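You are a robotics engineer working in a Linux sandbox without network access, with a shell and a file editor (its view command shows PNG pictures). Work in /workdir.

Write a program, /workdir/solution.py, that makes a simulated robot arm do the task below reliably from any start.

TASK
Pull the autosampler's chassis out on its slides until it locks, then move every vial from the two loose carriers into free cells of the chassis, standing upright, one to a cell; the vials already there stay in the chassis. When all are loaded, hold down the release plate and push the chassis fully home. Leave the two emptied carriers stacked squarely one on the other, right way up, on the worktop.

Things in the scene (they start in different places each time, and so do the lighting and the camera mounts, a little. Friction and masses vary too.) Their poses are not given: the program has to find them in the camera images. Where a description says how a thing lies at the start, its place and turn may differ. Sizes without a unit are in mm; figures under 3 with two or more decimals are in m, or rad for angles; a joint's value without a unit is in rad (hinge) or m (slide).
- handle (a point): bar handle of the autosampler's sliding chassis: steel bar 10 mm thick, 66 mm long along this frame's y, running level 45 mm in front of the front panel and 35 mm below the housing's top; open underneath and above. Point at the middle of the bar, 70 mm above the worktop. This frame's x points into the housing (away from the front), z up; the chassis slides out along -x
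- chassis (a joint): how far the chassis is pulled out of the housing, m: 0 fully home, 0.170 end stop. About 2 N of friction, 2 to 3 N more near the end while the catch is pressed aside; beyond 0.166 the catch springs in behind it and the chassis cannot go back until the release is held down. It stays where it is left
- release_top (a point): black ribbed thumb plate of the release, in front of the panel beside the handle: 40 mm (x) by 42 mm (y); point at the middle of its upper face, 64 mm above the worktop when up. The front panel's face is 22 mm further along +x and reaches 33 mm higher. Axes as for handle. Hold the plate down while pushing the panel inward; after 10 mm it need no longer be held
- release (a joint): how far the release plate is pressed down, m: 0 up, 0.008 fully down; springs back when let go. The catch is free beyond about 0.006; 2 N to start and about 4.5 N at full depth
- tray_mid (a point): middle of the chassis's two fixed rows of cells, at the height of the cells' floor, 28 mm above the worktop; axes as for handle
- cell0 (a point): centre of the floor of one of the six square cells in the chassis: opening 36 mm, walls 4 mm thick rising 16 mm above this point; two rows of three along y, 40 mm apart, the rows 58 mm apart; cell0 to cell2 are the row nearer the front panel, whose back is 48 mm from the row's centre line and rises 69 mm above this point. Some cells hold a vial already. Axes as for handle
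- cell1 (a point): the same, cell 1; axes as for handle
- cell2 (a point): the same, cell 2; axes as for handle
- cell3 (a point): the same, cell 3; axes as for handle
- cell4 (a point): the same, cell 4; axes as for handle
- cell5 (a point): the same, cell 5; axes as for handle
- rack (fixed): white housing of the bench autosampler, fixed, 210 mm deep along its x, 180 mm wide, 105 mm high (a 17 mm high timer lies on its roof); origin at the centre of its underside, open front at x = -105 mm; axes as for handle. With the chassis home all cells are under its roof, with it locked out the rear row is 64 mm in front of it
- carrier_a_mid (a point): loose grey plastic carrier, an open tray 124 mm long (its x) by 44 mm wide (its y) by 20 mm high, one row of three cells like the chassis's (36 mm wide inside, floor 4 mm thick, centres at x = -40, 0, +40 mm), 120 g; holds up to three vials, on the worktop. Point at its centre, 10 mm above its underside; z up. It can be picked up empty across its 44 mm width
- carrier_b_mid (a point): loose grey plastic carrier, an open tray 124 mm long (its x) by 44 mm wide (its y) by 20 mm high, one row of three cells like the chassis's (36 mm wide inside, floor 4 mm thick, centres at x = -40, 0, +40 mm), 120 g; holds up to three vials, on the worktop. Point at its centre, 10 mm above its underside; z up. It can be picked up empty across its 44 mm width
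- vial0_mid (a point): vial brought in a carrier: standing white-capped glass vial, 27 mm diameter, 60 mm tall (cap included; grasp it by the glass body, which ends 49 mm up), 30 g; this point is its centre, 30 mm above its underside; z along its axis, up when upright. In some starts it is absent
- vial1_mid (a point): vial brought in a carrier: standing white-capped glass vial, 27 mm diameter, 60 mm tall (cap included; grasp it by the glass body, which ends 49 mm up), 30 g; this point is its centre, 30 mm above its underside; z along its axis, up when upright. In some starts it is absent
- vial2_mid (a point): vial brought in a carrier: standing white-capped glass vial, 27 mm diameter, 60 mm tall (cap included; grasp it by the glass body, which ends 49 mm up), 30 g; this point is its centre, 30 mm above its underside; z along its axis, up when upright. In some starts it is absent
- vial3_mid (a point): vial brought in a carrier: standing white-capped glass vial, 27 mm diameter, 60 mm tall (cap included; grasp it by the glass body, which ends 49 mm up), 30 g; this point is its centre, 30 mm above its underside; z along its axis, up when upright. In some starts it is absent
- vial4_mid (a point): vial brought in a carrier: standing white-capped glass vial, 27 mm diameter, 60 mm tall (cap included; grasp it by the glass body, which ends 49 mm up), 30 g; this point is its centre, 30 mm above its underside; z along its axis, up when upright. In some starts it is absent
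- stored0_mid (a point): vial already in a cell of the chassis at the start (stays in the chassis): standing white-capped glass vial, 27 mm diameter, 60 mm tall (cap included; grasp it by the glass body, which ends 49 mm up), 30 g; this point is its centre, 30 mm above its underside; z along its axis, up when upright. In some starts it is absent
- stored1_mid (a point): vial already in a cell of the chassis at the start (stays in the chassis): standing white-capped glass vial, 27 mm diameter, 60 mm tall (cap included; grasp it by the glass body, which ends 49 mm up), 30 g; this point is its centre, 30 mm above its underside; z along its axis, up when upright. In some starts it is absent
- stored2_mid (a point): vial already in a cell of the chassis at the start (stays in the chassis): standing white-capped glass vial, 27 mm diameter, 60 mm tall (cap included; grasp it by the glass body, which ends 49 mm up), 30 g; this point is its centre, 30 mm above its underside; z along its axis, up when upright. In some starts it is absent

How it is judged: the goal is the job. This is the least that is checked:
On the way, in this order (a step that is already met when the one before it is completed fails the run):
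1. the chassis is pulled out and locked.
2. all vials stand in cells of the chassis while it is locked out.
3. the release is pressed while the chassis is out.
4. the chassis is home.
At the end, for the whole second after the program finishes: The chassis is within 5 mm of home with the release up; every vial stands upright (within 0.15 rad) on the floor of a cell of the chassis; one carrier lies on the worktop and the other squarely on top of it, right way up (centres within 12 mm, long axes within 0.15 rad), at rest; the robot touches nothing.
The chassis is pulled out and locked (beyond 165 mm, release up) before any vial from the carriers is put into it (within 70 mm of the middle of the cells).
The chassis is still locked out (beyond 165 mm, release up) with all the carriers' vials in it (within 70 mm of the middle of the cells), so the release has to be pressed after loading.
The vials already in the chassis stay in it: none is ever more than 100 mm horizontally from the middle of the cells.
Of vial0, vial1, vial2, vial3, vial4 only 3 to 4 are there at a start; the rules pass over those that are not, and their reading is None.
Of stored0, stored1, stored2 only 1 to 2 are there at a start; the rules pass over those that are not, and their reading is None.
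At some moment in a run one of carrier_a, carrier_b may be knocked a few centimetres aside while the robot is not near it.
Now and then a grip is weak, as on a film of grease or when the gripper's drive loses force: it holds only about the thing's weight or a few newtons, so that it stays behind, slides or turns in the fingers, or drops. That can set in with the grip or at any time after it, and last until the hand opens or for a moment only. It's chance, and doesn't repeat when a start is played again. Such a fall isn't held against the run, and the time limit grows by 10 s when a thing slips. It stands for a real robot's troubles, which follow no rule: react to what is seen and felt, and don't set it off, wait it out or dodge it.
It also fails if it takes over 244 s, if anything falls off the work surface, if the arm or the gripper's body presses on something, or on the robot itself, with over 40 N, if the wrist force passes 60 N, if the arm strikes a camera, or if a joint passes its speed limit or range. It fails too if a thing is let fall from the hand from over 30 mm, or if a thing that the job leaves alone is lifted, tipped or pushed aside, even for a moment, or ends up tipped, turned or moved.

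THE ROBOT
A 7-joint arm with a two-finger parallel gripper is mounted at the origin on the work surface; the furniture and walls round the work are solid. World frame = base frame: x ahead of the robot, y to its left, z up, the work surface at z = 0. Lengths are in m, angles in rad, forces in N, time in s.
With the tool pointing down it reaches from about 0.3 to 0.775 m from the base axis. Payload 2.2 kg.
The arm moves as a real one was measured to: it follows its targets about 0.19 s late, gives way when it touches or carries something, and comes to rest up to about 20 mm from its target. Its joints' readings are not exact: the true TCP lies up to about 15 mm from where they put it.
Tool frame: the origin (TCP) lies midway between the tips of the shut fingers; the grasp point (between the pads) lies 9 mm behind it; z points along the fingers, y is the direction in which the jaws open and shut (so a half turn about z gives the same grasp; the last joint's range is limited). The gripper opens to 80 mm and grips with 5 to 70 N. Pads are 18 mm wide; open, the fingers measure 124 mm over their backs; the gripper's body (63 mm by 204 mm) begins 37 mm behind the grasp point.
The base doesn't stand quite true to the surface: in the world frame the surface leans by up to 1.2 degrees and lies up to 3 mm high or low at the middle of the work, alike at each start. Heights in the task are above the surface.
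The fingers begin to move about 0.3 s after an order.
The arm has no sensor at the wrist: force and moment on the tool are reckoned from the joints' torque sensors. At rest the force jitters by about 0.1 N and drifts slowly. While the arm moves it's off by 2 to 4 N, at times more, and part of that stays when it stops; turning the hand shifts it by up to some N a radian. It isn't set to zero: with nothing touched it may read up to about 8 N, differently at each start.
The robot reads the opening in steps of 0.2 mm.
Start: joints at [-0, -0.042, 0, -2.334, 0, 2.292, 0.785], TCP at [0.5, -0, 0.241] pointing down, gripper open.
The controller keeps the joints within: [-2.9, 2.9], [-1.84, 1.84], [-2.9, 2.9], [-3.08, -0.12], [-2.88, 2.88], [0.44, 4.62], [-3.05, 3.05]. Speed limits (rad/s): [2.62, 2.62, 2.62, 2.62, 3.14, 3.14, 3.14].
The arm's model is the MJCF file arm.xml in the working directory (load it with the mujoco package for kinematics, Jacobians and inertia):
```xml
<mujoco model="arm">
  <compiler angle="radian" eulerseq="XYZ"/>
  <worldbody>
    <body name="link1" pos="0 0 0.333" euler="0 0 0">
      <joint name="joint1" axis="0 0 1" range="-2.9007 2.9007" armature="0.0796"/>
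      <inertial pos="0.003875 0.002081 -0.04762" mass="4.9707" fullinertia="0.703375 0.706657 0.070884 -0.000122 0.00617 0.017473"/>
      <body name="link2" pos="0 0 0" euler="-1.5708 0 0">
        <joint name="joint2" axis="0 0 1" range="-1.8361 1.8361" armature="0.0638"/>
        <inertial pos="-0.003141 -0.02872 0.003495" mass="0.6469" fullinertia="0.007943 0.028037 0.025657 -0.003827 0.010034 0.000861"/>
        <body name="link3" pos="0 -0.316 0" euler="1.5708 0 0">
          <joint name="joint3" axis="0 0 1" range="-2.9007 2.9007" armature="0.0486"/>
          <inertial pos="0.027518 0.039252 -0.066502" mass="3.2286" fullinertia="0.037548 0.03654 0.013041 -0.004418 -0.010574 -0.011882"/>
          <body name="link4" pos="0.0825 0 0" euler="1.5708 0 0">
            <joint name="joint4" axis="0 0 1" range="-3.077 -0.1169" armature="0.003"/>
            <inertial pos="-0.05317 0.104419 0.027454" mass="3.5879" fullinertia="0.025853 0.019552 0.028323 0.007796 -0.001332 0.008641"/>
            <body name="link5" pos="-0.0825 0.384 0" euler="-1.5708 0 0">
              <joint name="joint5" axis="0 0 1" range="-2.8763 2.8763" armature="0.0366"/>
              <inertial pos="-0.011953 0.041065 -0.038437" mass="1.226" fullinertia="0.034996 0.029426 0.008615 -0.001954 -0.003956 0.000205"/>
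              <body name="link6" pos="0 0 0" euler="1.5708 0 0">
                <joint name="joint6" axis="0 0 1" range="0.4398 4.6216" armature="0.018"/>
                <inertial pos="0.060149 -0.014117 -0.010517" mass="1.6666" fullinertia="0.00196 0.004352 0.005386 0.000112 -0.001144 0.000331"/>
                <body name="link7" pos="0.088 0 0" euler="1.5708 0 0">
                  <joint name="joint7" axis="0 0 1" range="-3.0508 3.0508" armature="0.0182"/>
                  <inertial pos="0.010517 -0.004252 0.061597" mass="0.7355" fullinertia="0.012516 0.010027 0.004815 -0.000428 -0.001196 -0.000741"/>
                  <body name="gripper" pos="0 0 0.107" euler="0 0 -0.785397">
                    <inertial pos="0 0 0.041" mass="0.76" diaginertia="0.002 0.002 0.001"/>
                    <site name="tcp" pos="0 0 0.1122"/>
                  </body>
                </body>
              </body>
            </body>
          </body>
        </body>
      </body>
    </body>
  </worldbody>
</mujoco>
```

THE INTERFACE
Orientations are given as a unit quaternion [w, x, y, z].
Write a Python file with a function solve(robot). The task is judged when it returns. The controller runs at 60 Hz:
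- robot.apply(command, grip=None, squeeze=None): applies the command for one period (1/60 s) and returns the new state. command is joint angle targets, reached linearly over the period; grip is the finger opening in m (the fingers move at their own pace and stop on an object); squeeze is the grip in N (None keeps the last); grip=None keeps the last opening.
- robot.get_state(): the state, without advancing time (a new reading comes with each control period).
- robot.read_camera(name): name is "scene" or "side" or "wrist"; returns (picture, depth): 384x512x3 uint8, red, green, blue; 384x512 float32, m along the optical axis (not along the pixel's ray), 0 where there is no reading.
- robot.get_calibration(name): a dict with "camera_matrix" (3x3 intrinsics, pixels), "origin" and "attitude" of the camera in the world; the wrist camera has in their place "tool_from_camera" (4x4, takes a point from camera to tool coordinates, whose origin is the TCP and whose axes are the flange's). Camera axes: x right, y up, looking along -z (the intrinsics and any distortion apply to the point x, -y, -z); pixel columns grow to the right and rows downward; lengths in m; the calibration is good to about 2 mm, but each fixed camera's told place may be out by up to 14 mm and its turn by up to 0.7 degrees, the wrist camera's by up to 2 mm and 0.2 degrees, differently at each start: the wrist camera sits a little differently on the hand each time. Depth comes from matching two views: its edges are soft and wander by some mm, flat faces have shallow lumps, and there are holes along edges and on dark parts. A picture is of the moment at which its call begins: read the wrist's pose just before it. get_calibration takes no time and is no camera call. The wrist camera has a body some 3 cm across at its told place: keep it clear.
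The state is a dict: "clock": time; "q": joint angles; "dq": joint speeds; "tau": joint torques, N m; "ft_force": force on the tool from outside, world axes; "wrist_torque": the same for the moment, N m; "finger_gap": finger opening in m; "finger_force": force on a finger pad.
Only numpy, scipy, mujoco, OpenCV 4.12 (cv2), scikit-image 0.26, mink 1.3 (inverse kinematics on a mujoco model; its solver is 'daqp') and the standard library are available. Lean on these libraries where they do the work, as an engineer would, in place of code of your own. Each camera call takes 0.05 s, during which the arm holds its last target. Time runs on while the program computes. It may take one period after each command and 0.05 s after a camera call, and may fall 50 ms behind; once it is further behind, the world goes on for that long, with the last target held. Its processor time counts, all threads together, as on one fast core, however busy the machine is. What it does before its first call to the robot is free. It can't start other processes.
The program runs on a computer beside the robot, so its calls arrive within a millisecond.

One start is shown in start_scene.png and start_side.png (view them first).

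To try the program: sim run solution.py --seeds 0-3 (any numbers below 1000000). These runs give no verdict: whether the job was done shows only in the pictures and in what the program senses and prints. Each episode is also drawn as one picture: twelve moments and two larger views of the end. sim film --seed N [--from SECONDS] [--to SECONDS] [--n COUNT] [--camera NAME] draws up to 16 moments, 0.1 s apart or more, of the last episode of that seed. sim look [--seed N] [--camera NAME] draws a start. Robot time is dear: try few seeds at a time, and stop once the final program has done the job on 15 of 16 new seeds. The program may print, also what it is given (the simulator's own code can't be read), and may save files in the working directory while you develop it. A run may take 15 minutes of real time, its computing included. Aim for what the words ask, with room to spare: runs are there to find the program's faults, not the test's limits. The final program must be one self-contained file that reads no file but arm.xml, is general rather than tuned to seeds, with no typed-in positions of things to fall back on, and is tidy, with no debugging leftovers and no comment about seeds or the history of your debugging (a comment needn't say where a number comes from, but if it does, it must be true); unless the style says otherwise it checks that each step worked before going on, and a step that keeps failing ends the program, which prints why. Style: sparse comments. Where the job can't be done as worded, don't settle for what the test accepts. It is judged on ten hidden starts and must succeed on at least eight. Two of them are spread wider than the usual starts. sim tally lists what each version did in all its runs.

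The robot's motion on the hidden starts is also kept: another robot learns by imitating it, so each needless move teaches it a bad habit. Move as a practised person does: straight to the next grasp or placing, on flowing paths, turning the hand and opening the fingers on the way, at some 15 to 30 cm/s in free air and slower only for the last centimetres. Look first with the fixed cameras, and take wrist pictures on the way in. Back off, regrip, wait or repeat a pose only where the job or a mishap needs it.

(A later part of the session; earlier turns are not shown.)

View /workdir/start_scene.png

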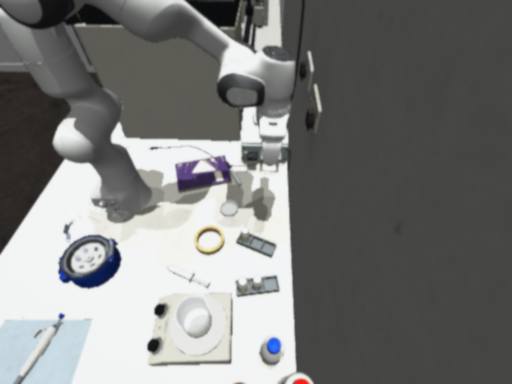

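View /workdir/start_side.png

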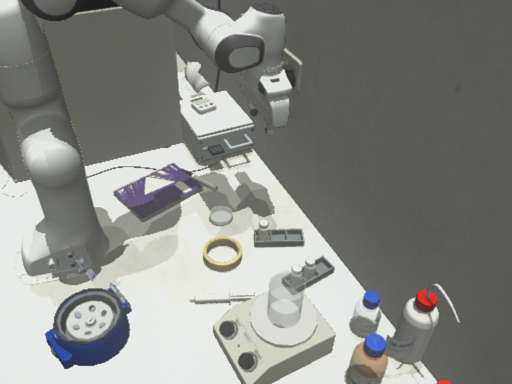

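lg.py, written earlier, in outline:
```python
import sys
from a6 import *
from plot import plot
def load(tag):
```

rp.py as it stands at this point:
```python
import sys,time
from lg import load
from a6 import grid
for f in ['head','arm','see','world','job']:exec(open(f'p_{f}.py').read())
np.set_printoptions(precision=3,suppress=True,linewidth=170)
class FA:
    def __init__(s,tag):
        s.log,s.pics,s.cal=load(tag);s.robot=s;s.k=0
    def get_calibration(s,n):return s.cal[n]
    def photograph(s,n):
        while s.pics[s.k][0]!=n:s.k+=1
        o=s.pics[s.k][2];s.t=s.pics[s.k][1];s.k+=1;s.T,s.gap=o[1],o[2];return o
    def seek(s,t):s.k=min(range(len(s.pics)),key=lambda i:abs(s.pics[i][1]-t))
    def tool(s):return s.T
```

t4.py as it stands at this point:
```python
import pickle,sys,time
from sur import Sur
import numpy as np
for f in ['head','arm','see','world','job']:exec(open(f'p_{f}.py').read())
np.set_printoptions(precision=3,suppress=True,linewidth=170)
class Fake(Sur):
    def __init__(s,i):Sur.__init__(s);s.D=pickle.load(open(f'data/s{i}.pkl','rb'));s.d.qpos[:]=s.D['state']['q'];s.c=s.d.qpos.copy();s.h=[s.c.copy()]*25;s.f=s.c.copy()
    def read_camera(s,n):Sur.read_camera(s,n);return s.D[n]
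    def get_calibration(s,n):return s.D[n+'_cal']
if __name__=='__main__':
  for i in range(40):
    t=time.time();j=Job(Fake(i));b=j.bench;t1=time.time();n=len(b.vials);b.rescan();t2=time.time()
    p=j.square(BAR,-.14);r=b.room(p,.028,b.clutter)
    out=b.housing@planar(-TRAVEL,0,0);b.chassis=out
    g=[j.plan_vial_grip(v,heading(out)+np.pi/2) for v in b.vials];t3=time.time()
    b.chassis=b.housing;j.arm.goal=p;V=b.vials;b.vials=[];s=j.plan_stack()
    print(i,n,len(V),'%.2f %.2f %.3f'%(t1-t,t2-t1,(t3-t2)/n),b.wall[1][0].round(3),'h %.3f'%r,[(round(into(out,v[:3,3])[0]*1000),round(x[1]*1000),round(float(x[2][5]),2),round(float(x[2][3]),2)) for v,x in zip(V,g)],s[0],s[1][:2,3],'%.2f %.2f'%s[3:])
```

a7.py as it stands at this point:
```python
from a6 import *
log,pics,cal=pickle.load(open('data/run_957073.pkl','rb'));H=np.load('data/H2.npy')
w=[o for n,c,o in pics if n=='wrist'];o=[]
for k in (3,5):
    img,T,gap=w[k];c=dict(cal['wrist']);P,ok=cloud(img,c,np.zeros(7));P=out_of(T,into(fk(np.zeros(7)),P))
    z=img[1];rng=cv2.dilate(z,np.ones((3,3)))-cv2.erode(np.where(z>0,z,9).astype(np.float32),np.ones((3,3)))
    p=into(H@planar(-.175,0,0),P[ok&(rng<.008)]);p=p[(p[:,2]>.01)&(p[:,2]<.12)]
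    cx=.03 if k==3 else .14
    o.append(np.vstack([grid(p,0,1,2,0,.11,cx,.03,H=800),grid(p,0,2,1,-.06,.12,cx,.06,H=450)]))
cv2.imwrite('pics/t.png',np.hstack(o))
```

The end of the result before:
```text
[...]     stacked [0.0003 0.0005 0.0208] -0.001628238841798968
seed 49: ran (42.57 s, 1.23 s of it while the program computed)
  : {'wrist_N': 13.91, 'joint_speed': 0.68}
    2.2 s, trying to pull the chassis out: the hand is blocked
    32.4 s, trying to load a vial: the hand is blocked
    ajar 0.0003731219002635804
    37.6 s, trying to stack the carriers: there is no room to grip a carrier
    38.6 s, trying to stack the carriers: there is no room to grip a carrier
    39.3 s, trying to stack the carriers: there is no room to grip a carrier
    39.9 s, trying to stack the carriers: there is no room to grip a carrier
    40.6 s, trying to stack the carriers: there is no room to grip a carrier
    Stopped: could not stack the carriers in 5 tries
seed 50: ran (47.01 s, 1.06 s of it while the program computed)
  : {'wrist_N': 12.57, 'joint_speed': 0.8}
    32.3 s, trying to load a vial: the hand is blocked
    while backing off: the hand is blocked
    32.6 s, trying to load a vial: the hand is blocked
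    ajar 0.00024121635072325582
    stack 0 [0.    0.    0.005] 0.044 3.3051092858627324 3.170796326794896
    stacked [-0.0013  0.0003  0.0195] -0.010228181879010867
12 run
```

```bash
cd /workdir; f(){ echo == $1; awk -v a=$2 -v b=$3 '$1>=a&&$1<=b' data/ev_$1.txt | grep -v glance | cut -c1-220; }; f 40 29.5 33; f 41 21 24; f 43 26.5 29.5; f 49 0 4; f 49 30 39; f 50 30 33;  f 42 29 36
python - <<'E'
from lg import *
import lg
out=[]
for tag,a,b in [(40,29,34),(41,20.5,25),(49,0,5),(49,30,35),(42,29,35)]:
    log,pics,cal=load(tag);log=[l for l in log if a<=l[0]['clock']<=b]
    G=lambda k:np.array([l[0][k] for l in log]);t=G('clock');tr=np.array([l[1][0] for l in log]);ref=np.array([fk(l[1][1])[:3,3] for l in log]);p=np.array([fk(q)[:3,3] for q in G('q')])
    e=np.stack([np.interp(t,tr,ref[:,j]) for j in range(3)],1)-p
    plot([(f'{tag} p',t,p-[.4,0,0]),('e',t,e*1000),('q',t,G('q')),('dq',t,G('dq')),('F',t,G('ft_force')),('g',t,np.c_[G('finger_gap')*1000,G('finger_force')])],'pics/p.png',W=400);out.append(cv2.imread('pics/p.png'))
cv2.imwrite('pics/p.png',np.hstack(out))
E
```

View /workdir/pics/p.png

```text
== 40
 31.14 check_held        4ms True[0.3, -0.3, 34.2][ 0.0194  0.     -0.9998]
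 31.14 note_chassis     44ms True[487.2, -29.7, 4.9] 1.479{4: '[-2.1, -1.3]', 0: '[0.6, 2.8]', 1: '[3.3, -5.8]', 2: '[0.0, 0.0]'}
 31.73 check_held        8ms True[0.3, -0.4, 34.4][ 0.0206  0.     -0.9998]
 31.73 note_chassis     32ms True[489.3, -32.4, 9.4] 1.502{4: '[-2.1, -1.3]', 0: '[0.6, 2.8]', 1: '[3.3, -5.8]', 2: '[0.0, 0.0]'}
 32.14 recover         208ms 
== 41
 21.44 note_vials       16ms [409.7, -288.1, 10.0]
 21.44 close           106ms None gap 0.0261 f 18.1 lag [-0.1, 0.4, 0.5]
 23.29 rescan           92ms carriers [466.0, -112.0, 7.0] 2.000 [457.9, -291.9, 10.6] 1.600 vials 
 23.24 recover          99ms 
 23.50 rescan           90ms carriers [466.0, -112.0, 7.0] 2.000 [457.9, -291.9, 10.6] 1.600 vials 
 23.50 recover          90ms 
== 43
 26.93 note_vials       16ms [410.2, -289.1, 10.4]
 26.93 close           102ms None gap 0.0258 f 25.0 lag [-0.0, 0.4, 0.5]
 28.78 rescan           82ms carriers [457.9, -283.9, 10.8] 1.590 [481.9, -192.0, 9.7] 2.000 vials 
 28.72 recover          91ms 
 28.98 rescan           81ms carriers [457.9, -283.9, 10.8] 1.590 [481.9, -192.0, 9.7] 2.000 vials 
 28.98 recover          85ms 
== 49
  0.20 note_vials       12ms [418.3, -141.2, 10.1] [495.4, -127.3, 12.3]
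  0.00 survey          462ms carriers [458.0, -136.0, 7.2] 1.800 [389.9, -312.0, 8.4] 1.600 vials [418.3, -141.2] [495.4, -127.3] [350.8, -305.6] [389.3, -308.8] rack [520.6, 124.9, 4.4] 1.707 wall [641.3, -0.9, 10.6][ 0
  2.67 rescan           83ms carriers [458.0, -136.0, 7.2] 1.800 [389.9, -312.0, 8.4] 1.600 vials [350.8, -305.6] [495.4, -127.3] [418.3, -141.2] [389.3, -308.8]
  2.24 recover         141ms 
== 49
 31.36 check_held        4ms True[1.0, -0.4, 34.6][-0.0035  0.     -1.    ]
 31.36 note_chassis     64ms True[526.8, -35.1, 9.2] 1.620{2: '[-2.5, 0.1]', 0: '[0.0, 0.0]', 1: '[-7.8, -0.1]'}
 31.96 check_held        8ms True[0.9, -0.3, 34.5][-0.0008  0.     -1.    ]
 31.96 note_chassis     44ms True[532.1, -36.6, 6.4] 1.663{2: '[-4.0, 3.9]', 0: '[0.0, 0.0]', 1: '[-4.6, 0.8]'}
 33.36 rescan           89ms carriers [458.0, -136.0, 7.2] 1.800 [389.9, -312.0, 8.4] 1.600 vials 
 32.39 recover         221ms 
 34.42 note_chassis     56ms True[524.9, -43.5, 7.8] 1.621{2: '[-1.7, 0.3]', 0: '[0.0, 0.0]', 1: '[-0.1, -1.9]', 3: '[-1.4, 3.0]', 4: '[2.8, -1.0]'}
 38.49 rescan           78ms carriers [458.0, -136.0, 7.2] 1.800 [389.9, -312.0, 8.4] 1.600 vials 
 37.61 recover         198ms 
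 38.62 recover         143ms 
== 50
 30.49 note_vials       16ms [414.6, -298.9, 10.8]
 30.49 close           113ms None gap 0.0261 f 18.8 lag [-0.3, 0.3, 0.3]
 32.39 rescan           89ms carriers [461.9, -180.0, 9.3] 1.800 [469.9, -295.9, 11.7] 1.600 vials 
 32.34 recover          95ms 
 32.59 rescan           78ms carriers [461.9, -180.0, 9.3] 1.800 [469.9, -295.9, 11.7] 1.600 vials 
 32.59 recover          78ms 
== 42
 29.93 note_carrier     16ms True0[478.0, -146.0, 7.3] 1.929
 29.93 note_carrier      4ms False1[469.9, -303.9, 11.8] 1.900
 29.93 plan_stack        8ms 
 30.57 note_carrier     16ms True0[477.0, -146.2, 6.8] 1.932
 30.57 close           110ms None gap 0.0438 f 35.0 lag [0.0, 0.6, 0.6]
 32.43 note_carrier     16ms False1[469.9, -303.9, 11.8] 1.900
 34.02 note_carrier     20ms False0[477.0, -146.2, 6.8] 1.932
 34.87 rescan           76ms carriers [477.0, -146.2, 6.8] 1.932 [525.8, -339.9, 14.5] 1.900 vials 
 34.02 recover         182ms 
 35.00 plan_stack       12ms 
 35.47 note_carrier     17ms True1[514.1, -346.5, 9.2] 1.939
 35.47 note_carrier      8ms False0[477.0, -146.2, 6.8] 1.932
 35.47 plan_stack       10ms
```

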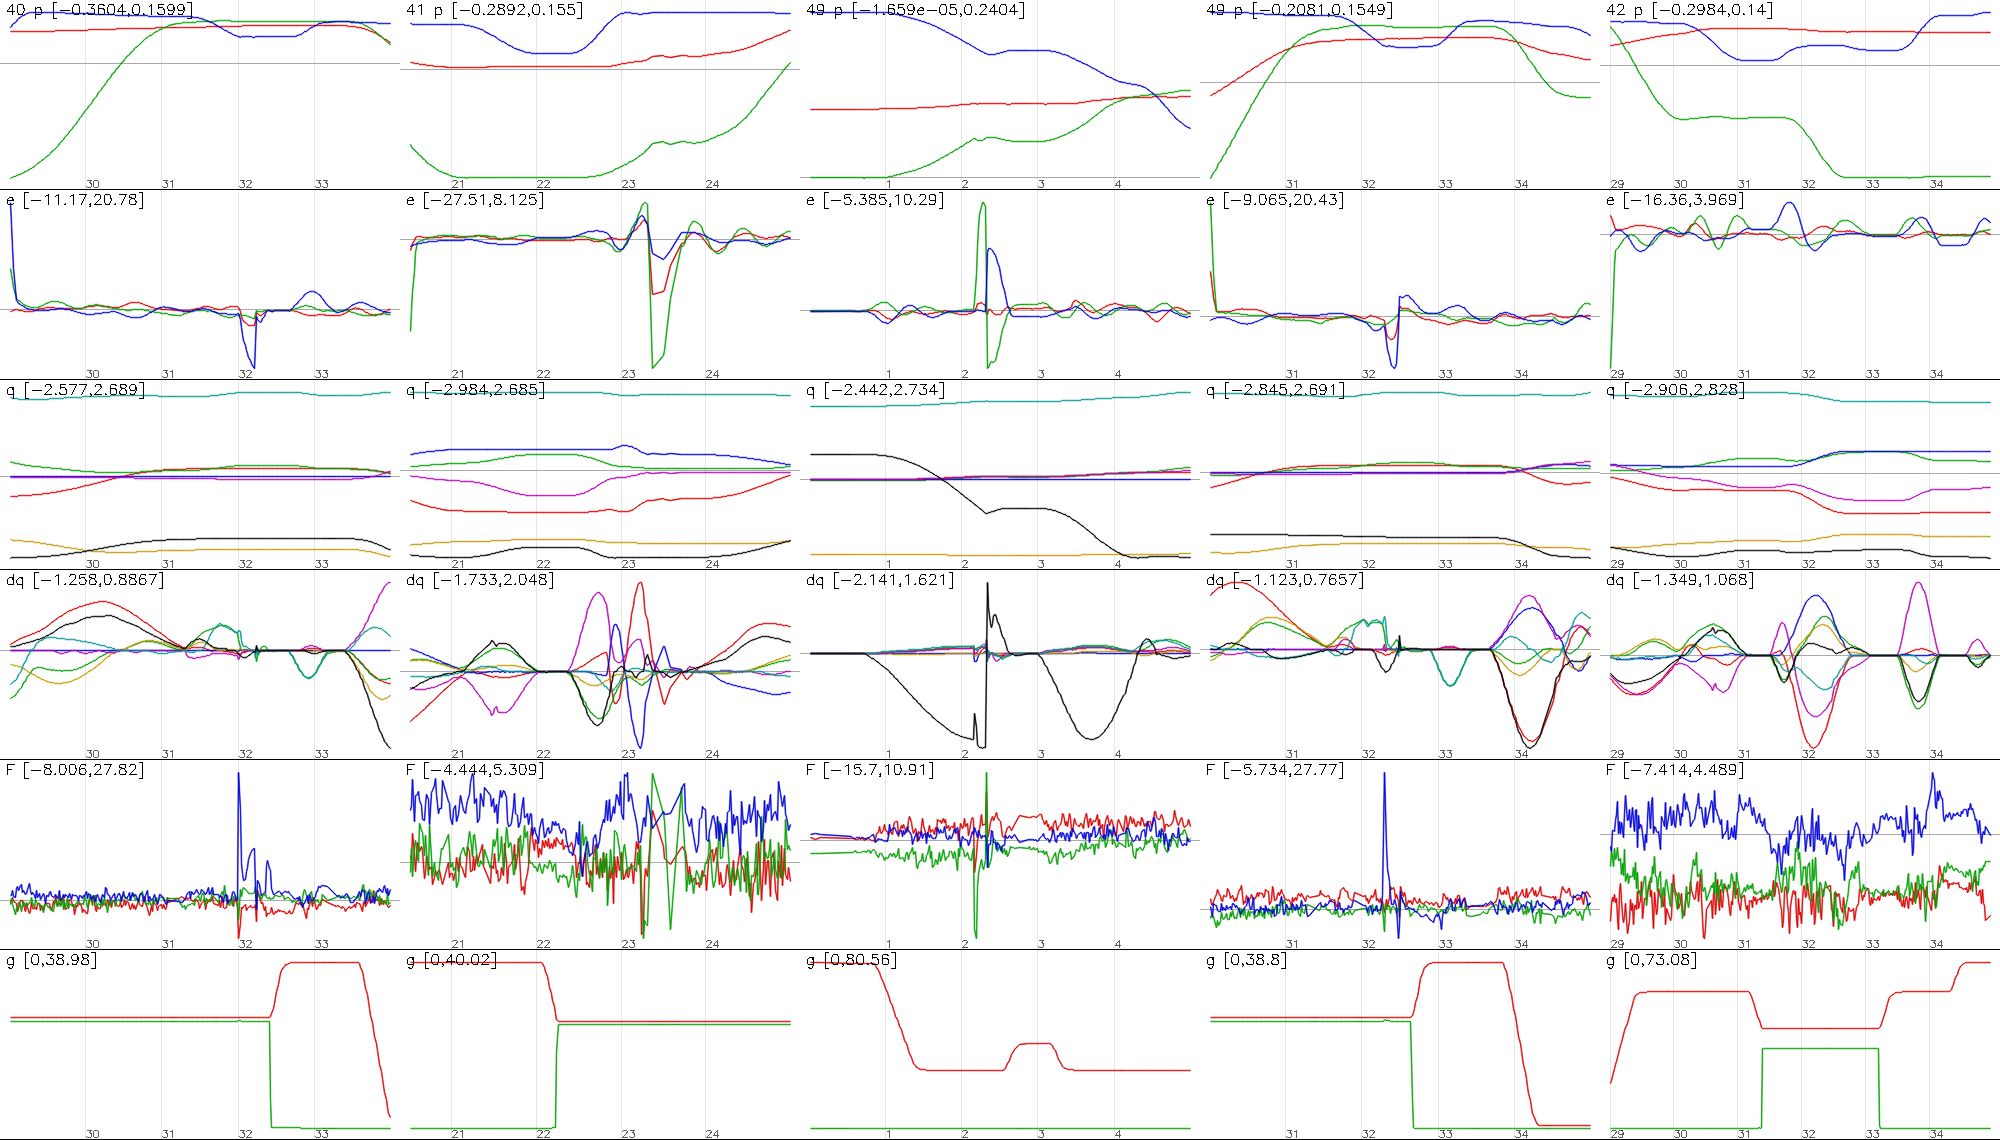

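```bash
cd /workdir; grep -h -e note_chassis -e note_front data/ev_49.txt data/ev_40.txt | cut -c1-70; cat > t7.py <<'E'
from rp import *
ims=[]
for tag,ts in [('49',(31.36,31.96,34.42)),('40',(31.14,31.73))]:
    a=FA(tag);b=Bench(a);H=b.chassis;b.slide(TRAVEL)
    for t in ts:
        a.seek(t);v=b.glance();p=into(v.local(b.chassis),v.points);print(tag,t,v.worktop[:3,2],len(slab(v.points,-.002,.002)))
        ims.append(np.vstack([grid(p,0,1,2,0,.11,.12,.03,W=400,H=400,s=1500),grid(p,1,2,0,0,.25,.04,.05,W=400,H=250,s=1800)]))
o=[]
import pickle
from t4 import Fake
for i in (0,1,8,18,30):
    j=Job(Fake(i));b=j.bench;c=b.clutter;c=c[c[:,2]>.17];d=-(c-b.wall[1])@b.wall[0];c=np.c_[c,d][d<.07]
    o.append(np.vstack([grid(c[:,[1,2,3]].repeat(9,0)+np.random.randn(len(c)*9,3)*.001,0,1,2,0,.06,.1,.3,W=400,H=400,s=900)]))
cv2.imwrite('pics/t.png',np.vstack([np.hstack(ims),np.hstack(o)]))
E
python t7.py
```

View /workdir/pics/t.png

```text
  4.11 note_front       20ms True[520.6, 125.0, 4.9] 1.616
 11.12 note_chassis     36ms True[526.0, -45.6, 8.2] 1.624{2: '[-0.7, 
 11.69 note_chassis     32ms True[525.9, -45.3, 8.6] 1.619{2: '[-3.0, 
 16.59 note_chassis     28ms True[525.8, -43.4, 8.3] 1.621{2: '[-1.8, 
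 17.16 note_chassis     28ms True[526.3, -43.7, 8.6] 1.621{2: '[-2.5, 
 23.77 note_chassis     48ms True[526.4, -44.8, 9.5] 1.614{2: '[-2.5, 
 24.34 note_chassis     32ms True[526.7, -44.5, 13.8] 1.616{2: '[-2.5,
 31.36 note_chassis     64ms True[526.8, -35.1, 9.2] 1.620{2: '[-2.5, 
 31.96 note_chassis     44ms True[532.1, -36.6, 6.4] 1.663{2: '[-4.0, 
 34.42 note_chassis     56ms True[524.9, -43.5, 7.8] 1.621{2: '[-1.7, 
  3.18 note_front       20ms True[503.8, 131.5, 4.4] 1.486
 11.05 note_chassis     31ms True[485.8, -38.5, 7.2] 1.485{4: '[-1.8, 
 11.62 note_chassis     32ms True[486.1, -37.7, 7.1] 1.483{4: '[-1.8, 
 17.15 note_chassis     24ms True[485.6, -36.9, 7.6] 1.483{4: '[-2.0, 
 17.72 note_chassis     36ms True[486.6, -35.7, 7.2] 1.487{4: '[-2.3, 
 23.49 note_chassis     32ms True[485.9, -34.9, 7.3] 1.483{4: '[-1.9, 
 24.06 note_chassis     36ms True[486.3, -33.8, 7.4] 1.486{4: '[-2.1, 
 31.14 note_chassis     44ms True[487.2, -29.7, 4.9] 1.479{4: '[-2.1, 
 31.73 note_chassis     32ms True[489.3, -32.4, 9.4] 1.502{4: '[-2.1, 
 34.24 note_chassis     44ms True[484.9, -36.2, 7.1] 1.486{4: '[-1.6, 
49 31.36 [-0.03   0.018  0.999] 2850
49 31.96 [-0.031  0.016  0.999] 1199
49 34.42 [-0.037  0.023  0.999] 15561
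40 31.14 [-0.033  0.022  0.999] 634
40 31.73 [-0.033  0.019  0.999] 564
```

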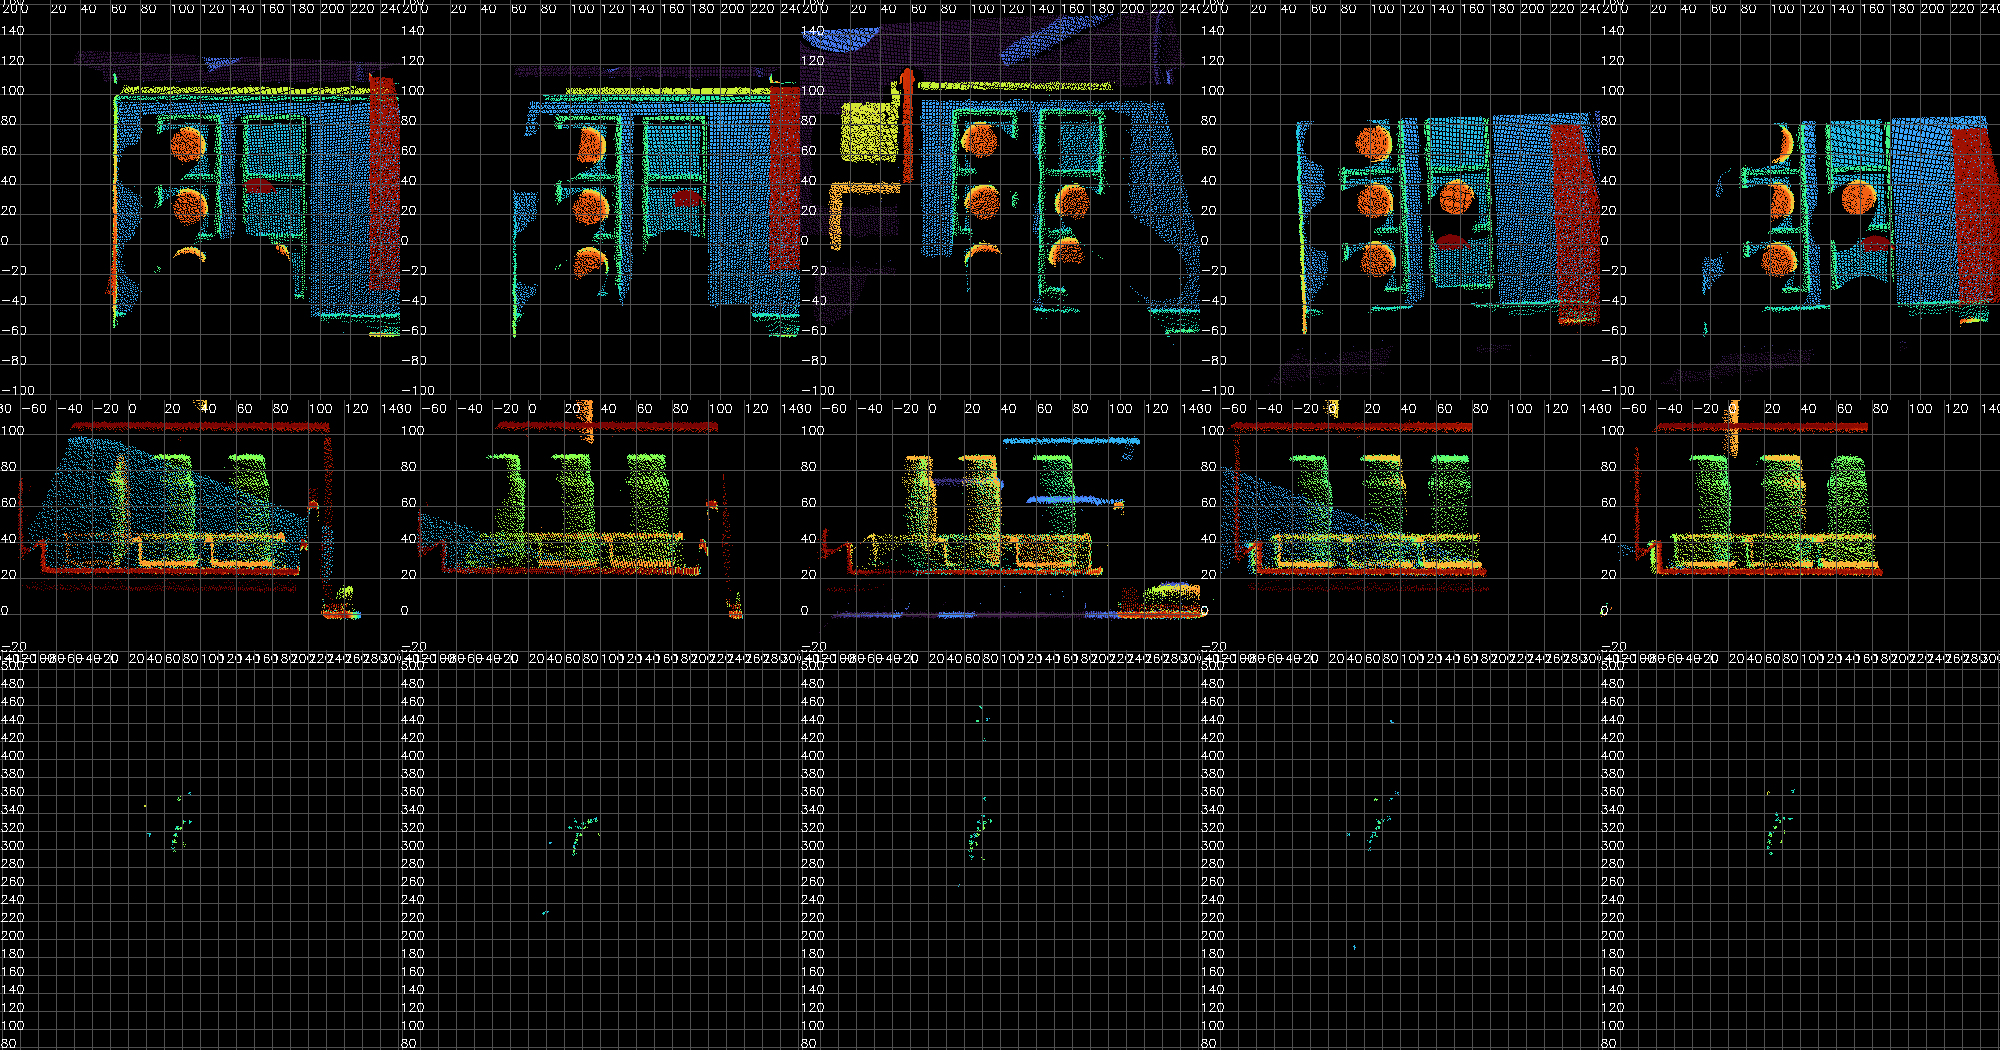

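```bash
cd /workdir; cat > slips.py <<'E'
import sys
from lg import *
for tag in sys.argv[1:]:
    log,pics,cal=load(tag);t=np.array([l[0]['clock'] for l in log]);g=np.array([l[0]['finger_gap'] for l in log]);f=np.array([l[0]['finger_force'] for l in log]);o=np.array([l[3] for l in log])
    z=np.r_[0,o==0,0].astype(int);out=[]
    for a,b in zip(np.where(np.diff(z)==1)[0],np.where(np.diff(z)==-1)[0]):
        k=np.arange(a,b);k=k[t[k]>t[a]+.65]
        if len(k) and g[k].max()>.002 and g[k[0]]<.05 and not (g[k].min()<.002 and f[k].max()<12 and g[k[0]]<.02):
            if np.ptp(g[k])>.0006 or f[k].min()<18:out.append('t%.1f gap %.1f-%.1f f %.1f-%.1f'%(t[a],g[k].min()*1e3,g[k].max()*1e3,f[k].min(),f[k].max()))
    if out:print(tag,out)
E
python slips.py 4 26 27 35 $(seq 40 50); for s in $(seq 40 50); do grep check_held data/ev_$s.txt | cut -c30- ; done | awk -F'[][, ]+' '{print}' | sort -t, -k3 | sed -n '1,3p;$p'
for s in 4 26 27 35 $(seq 40 50); do echo $(grep -o 'rack.*wall' data/ev_$s.txt) $(grep -m1 note_front data/ev_$s.txt | cut -c30-); done
```

```text
4 ['t4.0 gap 25.9-26.4 f 3.3-25.0', 't30.7 gap 0.3-2.6 f 0.0-18.8']
26 ['t33.1 gap 0.5-2.6 f 0.0-12.9']
27 ['t26.4 gap 25.8-26.4 f 4.0-25.0', 't36.2 gap 0.3-2.6 f 0.0-18.4']
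35 ['t23.5 gap 25.6-26.6 f 3.4-25.0', 't34.3 gap 0.3-2.6 f 0.0-17.7', 't40.6 gap 43.8-43.8 f 18.0-28.6']
40 ['t33.3 gap 0.3-4.9 f 0.0-19.2']
41 ['t27.0 gap 0.3-2.6 f 0.0-14.9']
42 ['t24.4 gap 0.3-2.6 f 0.0-15.2']
43 ['t32.2 gap 0.3-2.6 f 0.0-15.6']
44 ['t35.9 gap 0.3-2.6 f 0.0-15.6']
45 ['t14.5 gap 26.3-26.4 f 6.6-11.2', 't31.0 gap 0.5-3.8 f 0.0-15.3']
46 ['t12.8 gap 25.4-26.3 f 2.7-25.0', 't27.3 gap 0.5-2.6 f 0.0-12.7']
47 ['t8.5 gap 25.9-26.3 f 8.0-18.7', 't26.1 gap 0.3-2.6 f 0.0-16.9']
48 ['t32.8 gap 0.3-2.6 f 0.0-16.9']
49 ['t9.3 gap 25.8-26.1 f 5.2-14.0', 't33.6 gap 0.5-4.7 f 0.0-13.4']
50 ['t36.0 gap 0.3-2.6 f 0.0-13.9']
True[0.1, -0.2, 34.0][ 0.008  0.    -1.   ]
True[0.1, -0.2, 34.0][ 0.0086  0.     -1.    ]
True[0.1, -0.1, 34.1][ 0.0057  0.     -1.    ]
True[1.4, -0.1, 35.9][-0.0265  0.     -0.9996]
rack [499.6, 107.4, 2.7] 1.411 wall True[505.4, 116.1, 4.2] 1.488
rack [525.3, 92.6, 5.8] 1.634 wall True[524.0, 92.3, 5.1] 1.634
rack [512.1, 96.0, 5.2] 1.546 wall True[508.5, 97.9, 5.0] 1.546
rack [539.7, 122.5, 5.1] 1.777 wall True[529.1, 114.7, 4.9] 1.697
rack [511.0, 131.3, 4.3] 1.473 wall True[503.8, 131.5, 4.4] 1.486
rack [538.1, 142.6, 3.9] 1.689 wall True[536.3, 142.8, 5.0] 1.665
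rack [527.3, 110.3, 5.5] 1.634 wall True[524.2, 111.3, 5.2] 1.637
rack [528.6, 75.7, 5.6] 1.667 wall True[528.4, 76.6, 5.6] 1.668
rack [527.0, 96.7, 4.7] 1.698 wall True[525.5, 97.2, 4.9] 1.700
rack [524.9, 119.9, 3.0] 1.662 wall True[527.8, 119.9, 4.4] 1.662
rack [526.0, 82.2, 6.5] 1.618 wall True[525.0, 77.2, 5.3] 1.618
rack [507.9, 134.1, 4.3] 1.463 wall True[504.4, 137.9, 4.6] 1.493
rack [520.0, 125.1, 3.4] 1.640 wall True[523.0, 126.3, 4.7] 1.630
rack [520.6, 124.9, 4.4] 1.707 wall True[520.6, 125.0, 4.9] 1.616
rack [544.4, 154.6, 5.9] 1.760 wall True[535.3, 148.8, 5.2] 1.701
```

```bash
cd /workdir; python - <<'E'
from lg import *
P=[]
for tag in [45,47,49,35,4,46]:
    log,pics,cal=load(tag);G=lambda k:np.array([l[0][k] for l in log]);P.append((str(tag),G('clock'),np.c_[np.clip(G('finger_gap')*1000,0,45),G('finger_force')]))
plot(P,'pics/p.png',W=1900,h=150)
E
grep check_held data/ev_45.txt data/ev_47.txt data/ev_49.txt | cut -c1-110
```

View /workdir/pics/p.png

```text
data/ev_45.txt: 10.88 check_held        4ms True[0.7, -0.2, 34.5][-0.0115  0.     -0.9999]
data/ev_45.txt: 11.55 check_held        8ms True[0.9, -0.2, 34.1][-0.0143  0.     -0.9999]
data/ev_45.txt: 16.48 check_held        8ms True[0.9, -0.2, 34.1][-0.0186  0.     -0.9998]
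data/ev_45.txt: 17.04 check_held        8ms True[0.9, -0.1, 34.5][-0.022   0.     -0.9998]
data/ev_45.txt: 22.33 check_held        4ms True[1.0, -0.3, 34.1][-0.0134  0.     -0.9999]
data/ev_45.txt: 22.93 check_held        8ms True[1.1, -0.4, 34.1][-0.0158  0.     -0.9999]
data/ev_45.txt: 29.49 check_held        4ms True[0.8, -0.3, 34.1][-0.0124  0.     -0.9999]
data/ev_45.txt: 30.06 check_held        8ms True[0.7, -0.4, 34.4][-0.0098  0.     -1.    ]
data/ev_47.txt: 10.28 check_held        8ms True[1.2, -0.2, 35.1][-0.017   0.     -0.9999]
data/ev_47.txt: 10.84 check_held        8ms True[0.9, -0.3, 35.1][-0.0098  0.     -1.    ]
data/ev_47.txt: 17.26 check_held        4ms True[1.0, -0.3, 35.1][-0.0105  0.     -0.9999]
data/ev_47.txt: 17.82 check_held        8ms True[1.1, -0.2, 34.9][-0.0143  0.     -0.9999]
data/ev_47.txt: 24.62 check_held        8ms True[-0.0, -0.3, 34.7][ 0.0135  0.     -0.9999]
data/ev_47.txt: 25.18 check_held        4ms True[0.0, -0.2, 34.9][ 0.0113  0.     -0.9999]
data/ev_49.txt: 11.12 check_held        4ms True[0.6, -0.2, 34.2][-0.011   0.     -0.9999]
data/ev_49.txt: 11.69 check_held        4ms True[0.9, -0.3, 34.3][-0.0171  0.     -0.9999]
data/ev_49.txt: 16.59 check_held        8ms True[1.1, -0.4, 34.8][-0.0127  0.     -0.9999]
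data/ev_49.txt: 17.16 check_held        4ms True[1.1, -0.5, 34.6][-0.0143  0.     -0.9999]
data/ev_49.txt: 23.77 check_held        4ms True[1.8, -0.3, 34.6][-0.0188  0.     -0.9998]
data/ev_49.txt: 24.34 check_held        8ms True[1.7, -0.4, 34.7][-0.018   0.     -0.9998]
data/ev_49.txt: 31.36 check_held        4ms True[1.0, -0.4, 34.6][-0.0035  0.     -1.    ]
data/ev_49.txt: 31.96 check_held        8ms True[0.9, -0.3, 34.5][-0.0008  0.     -1.    ]
```

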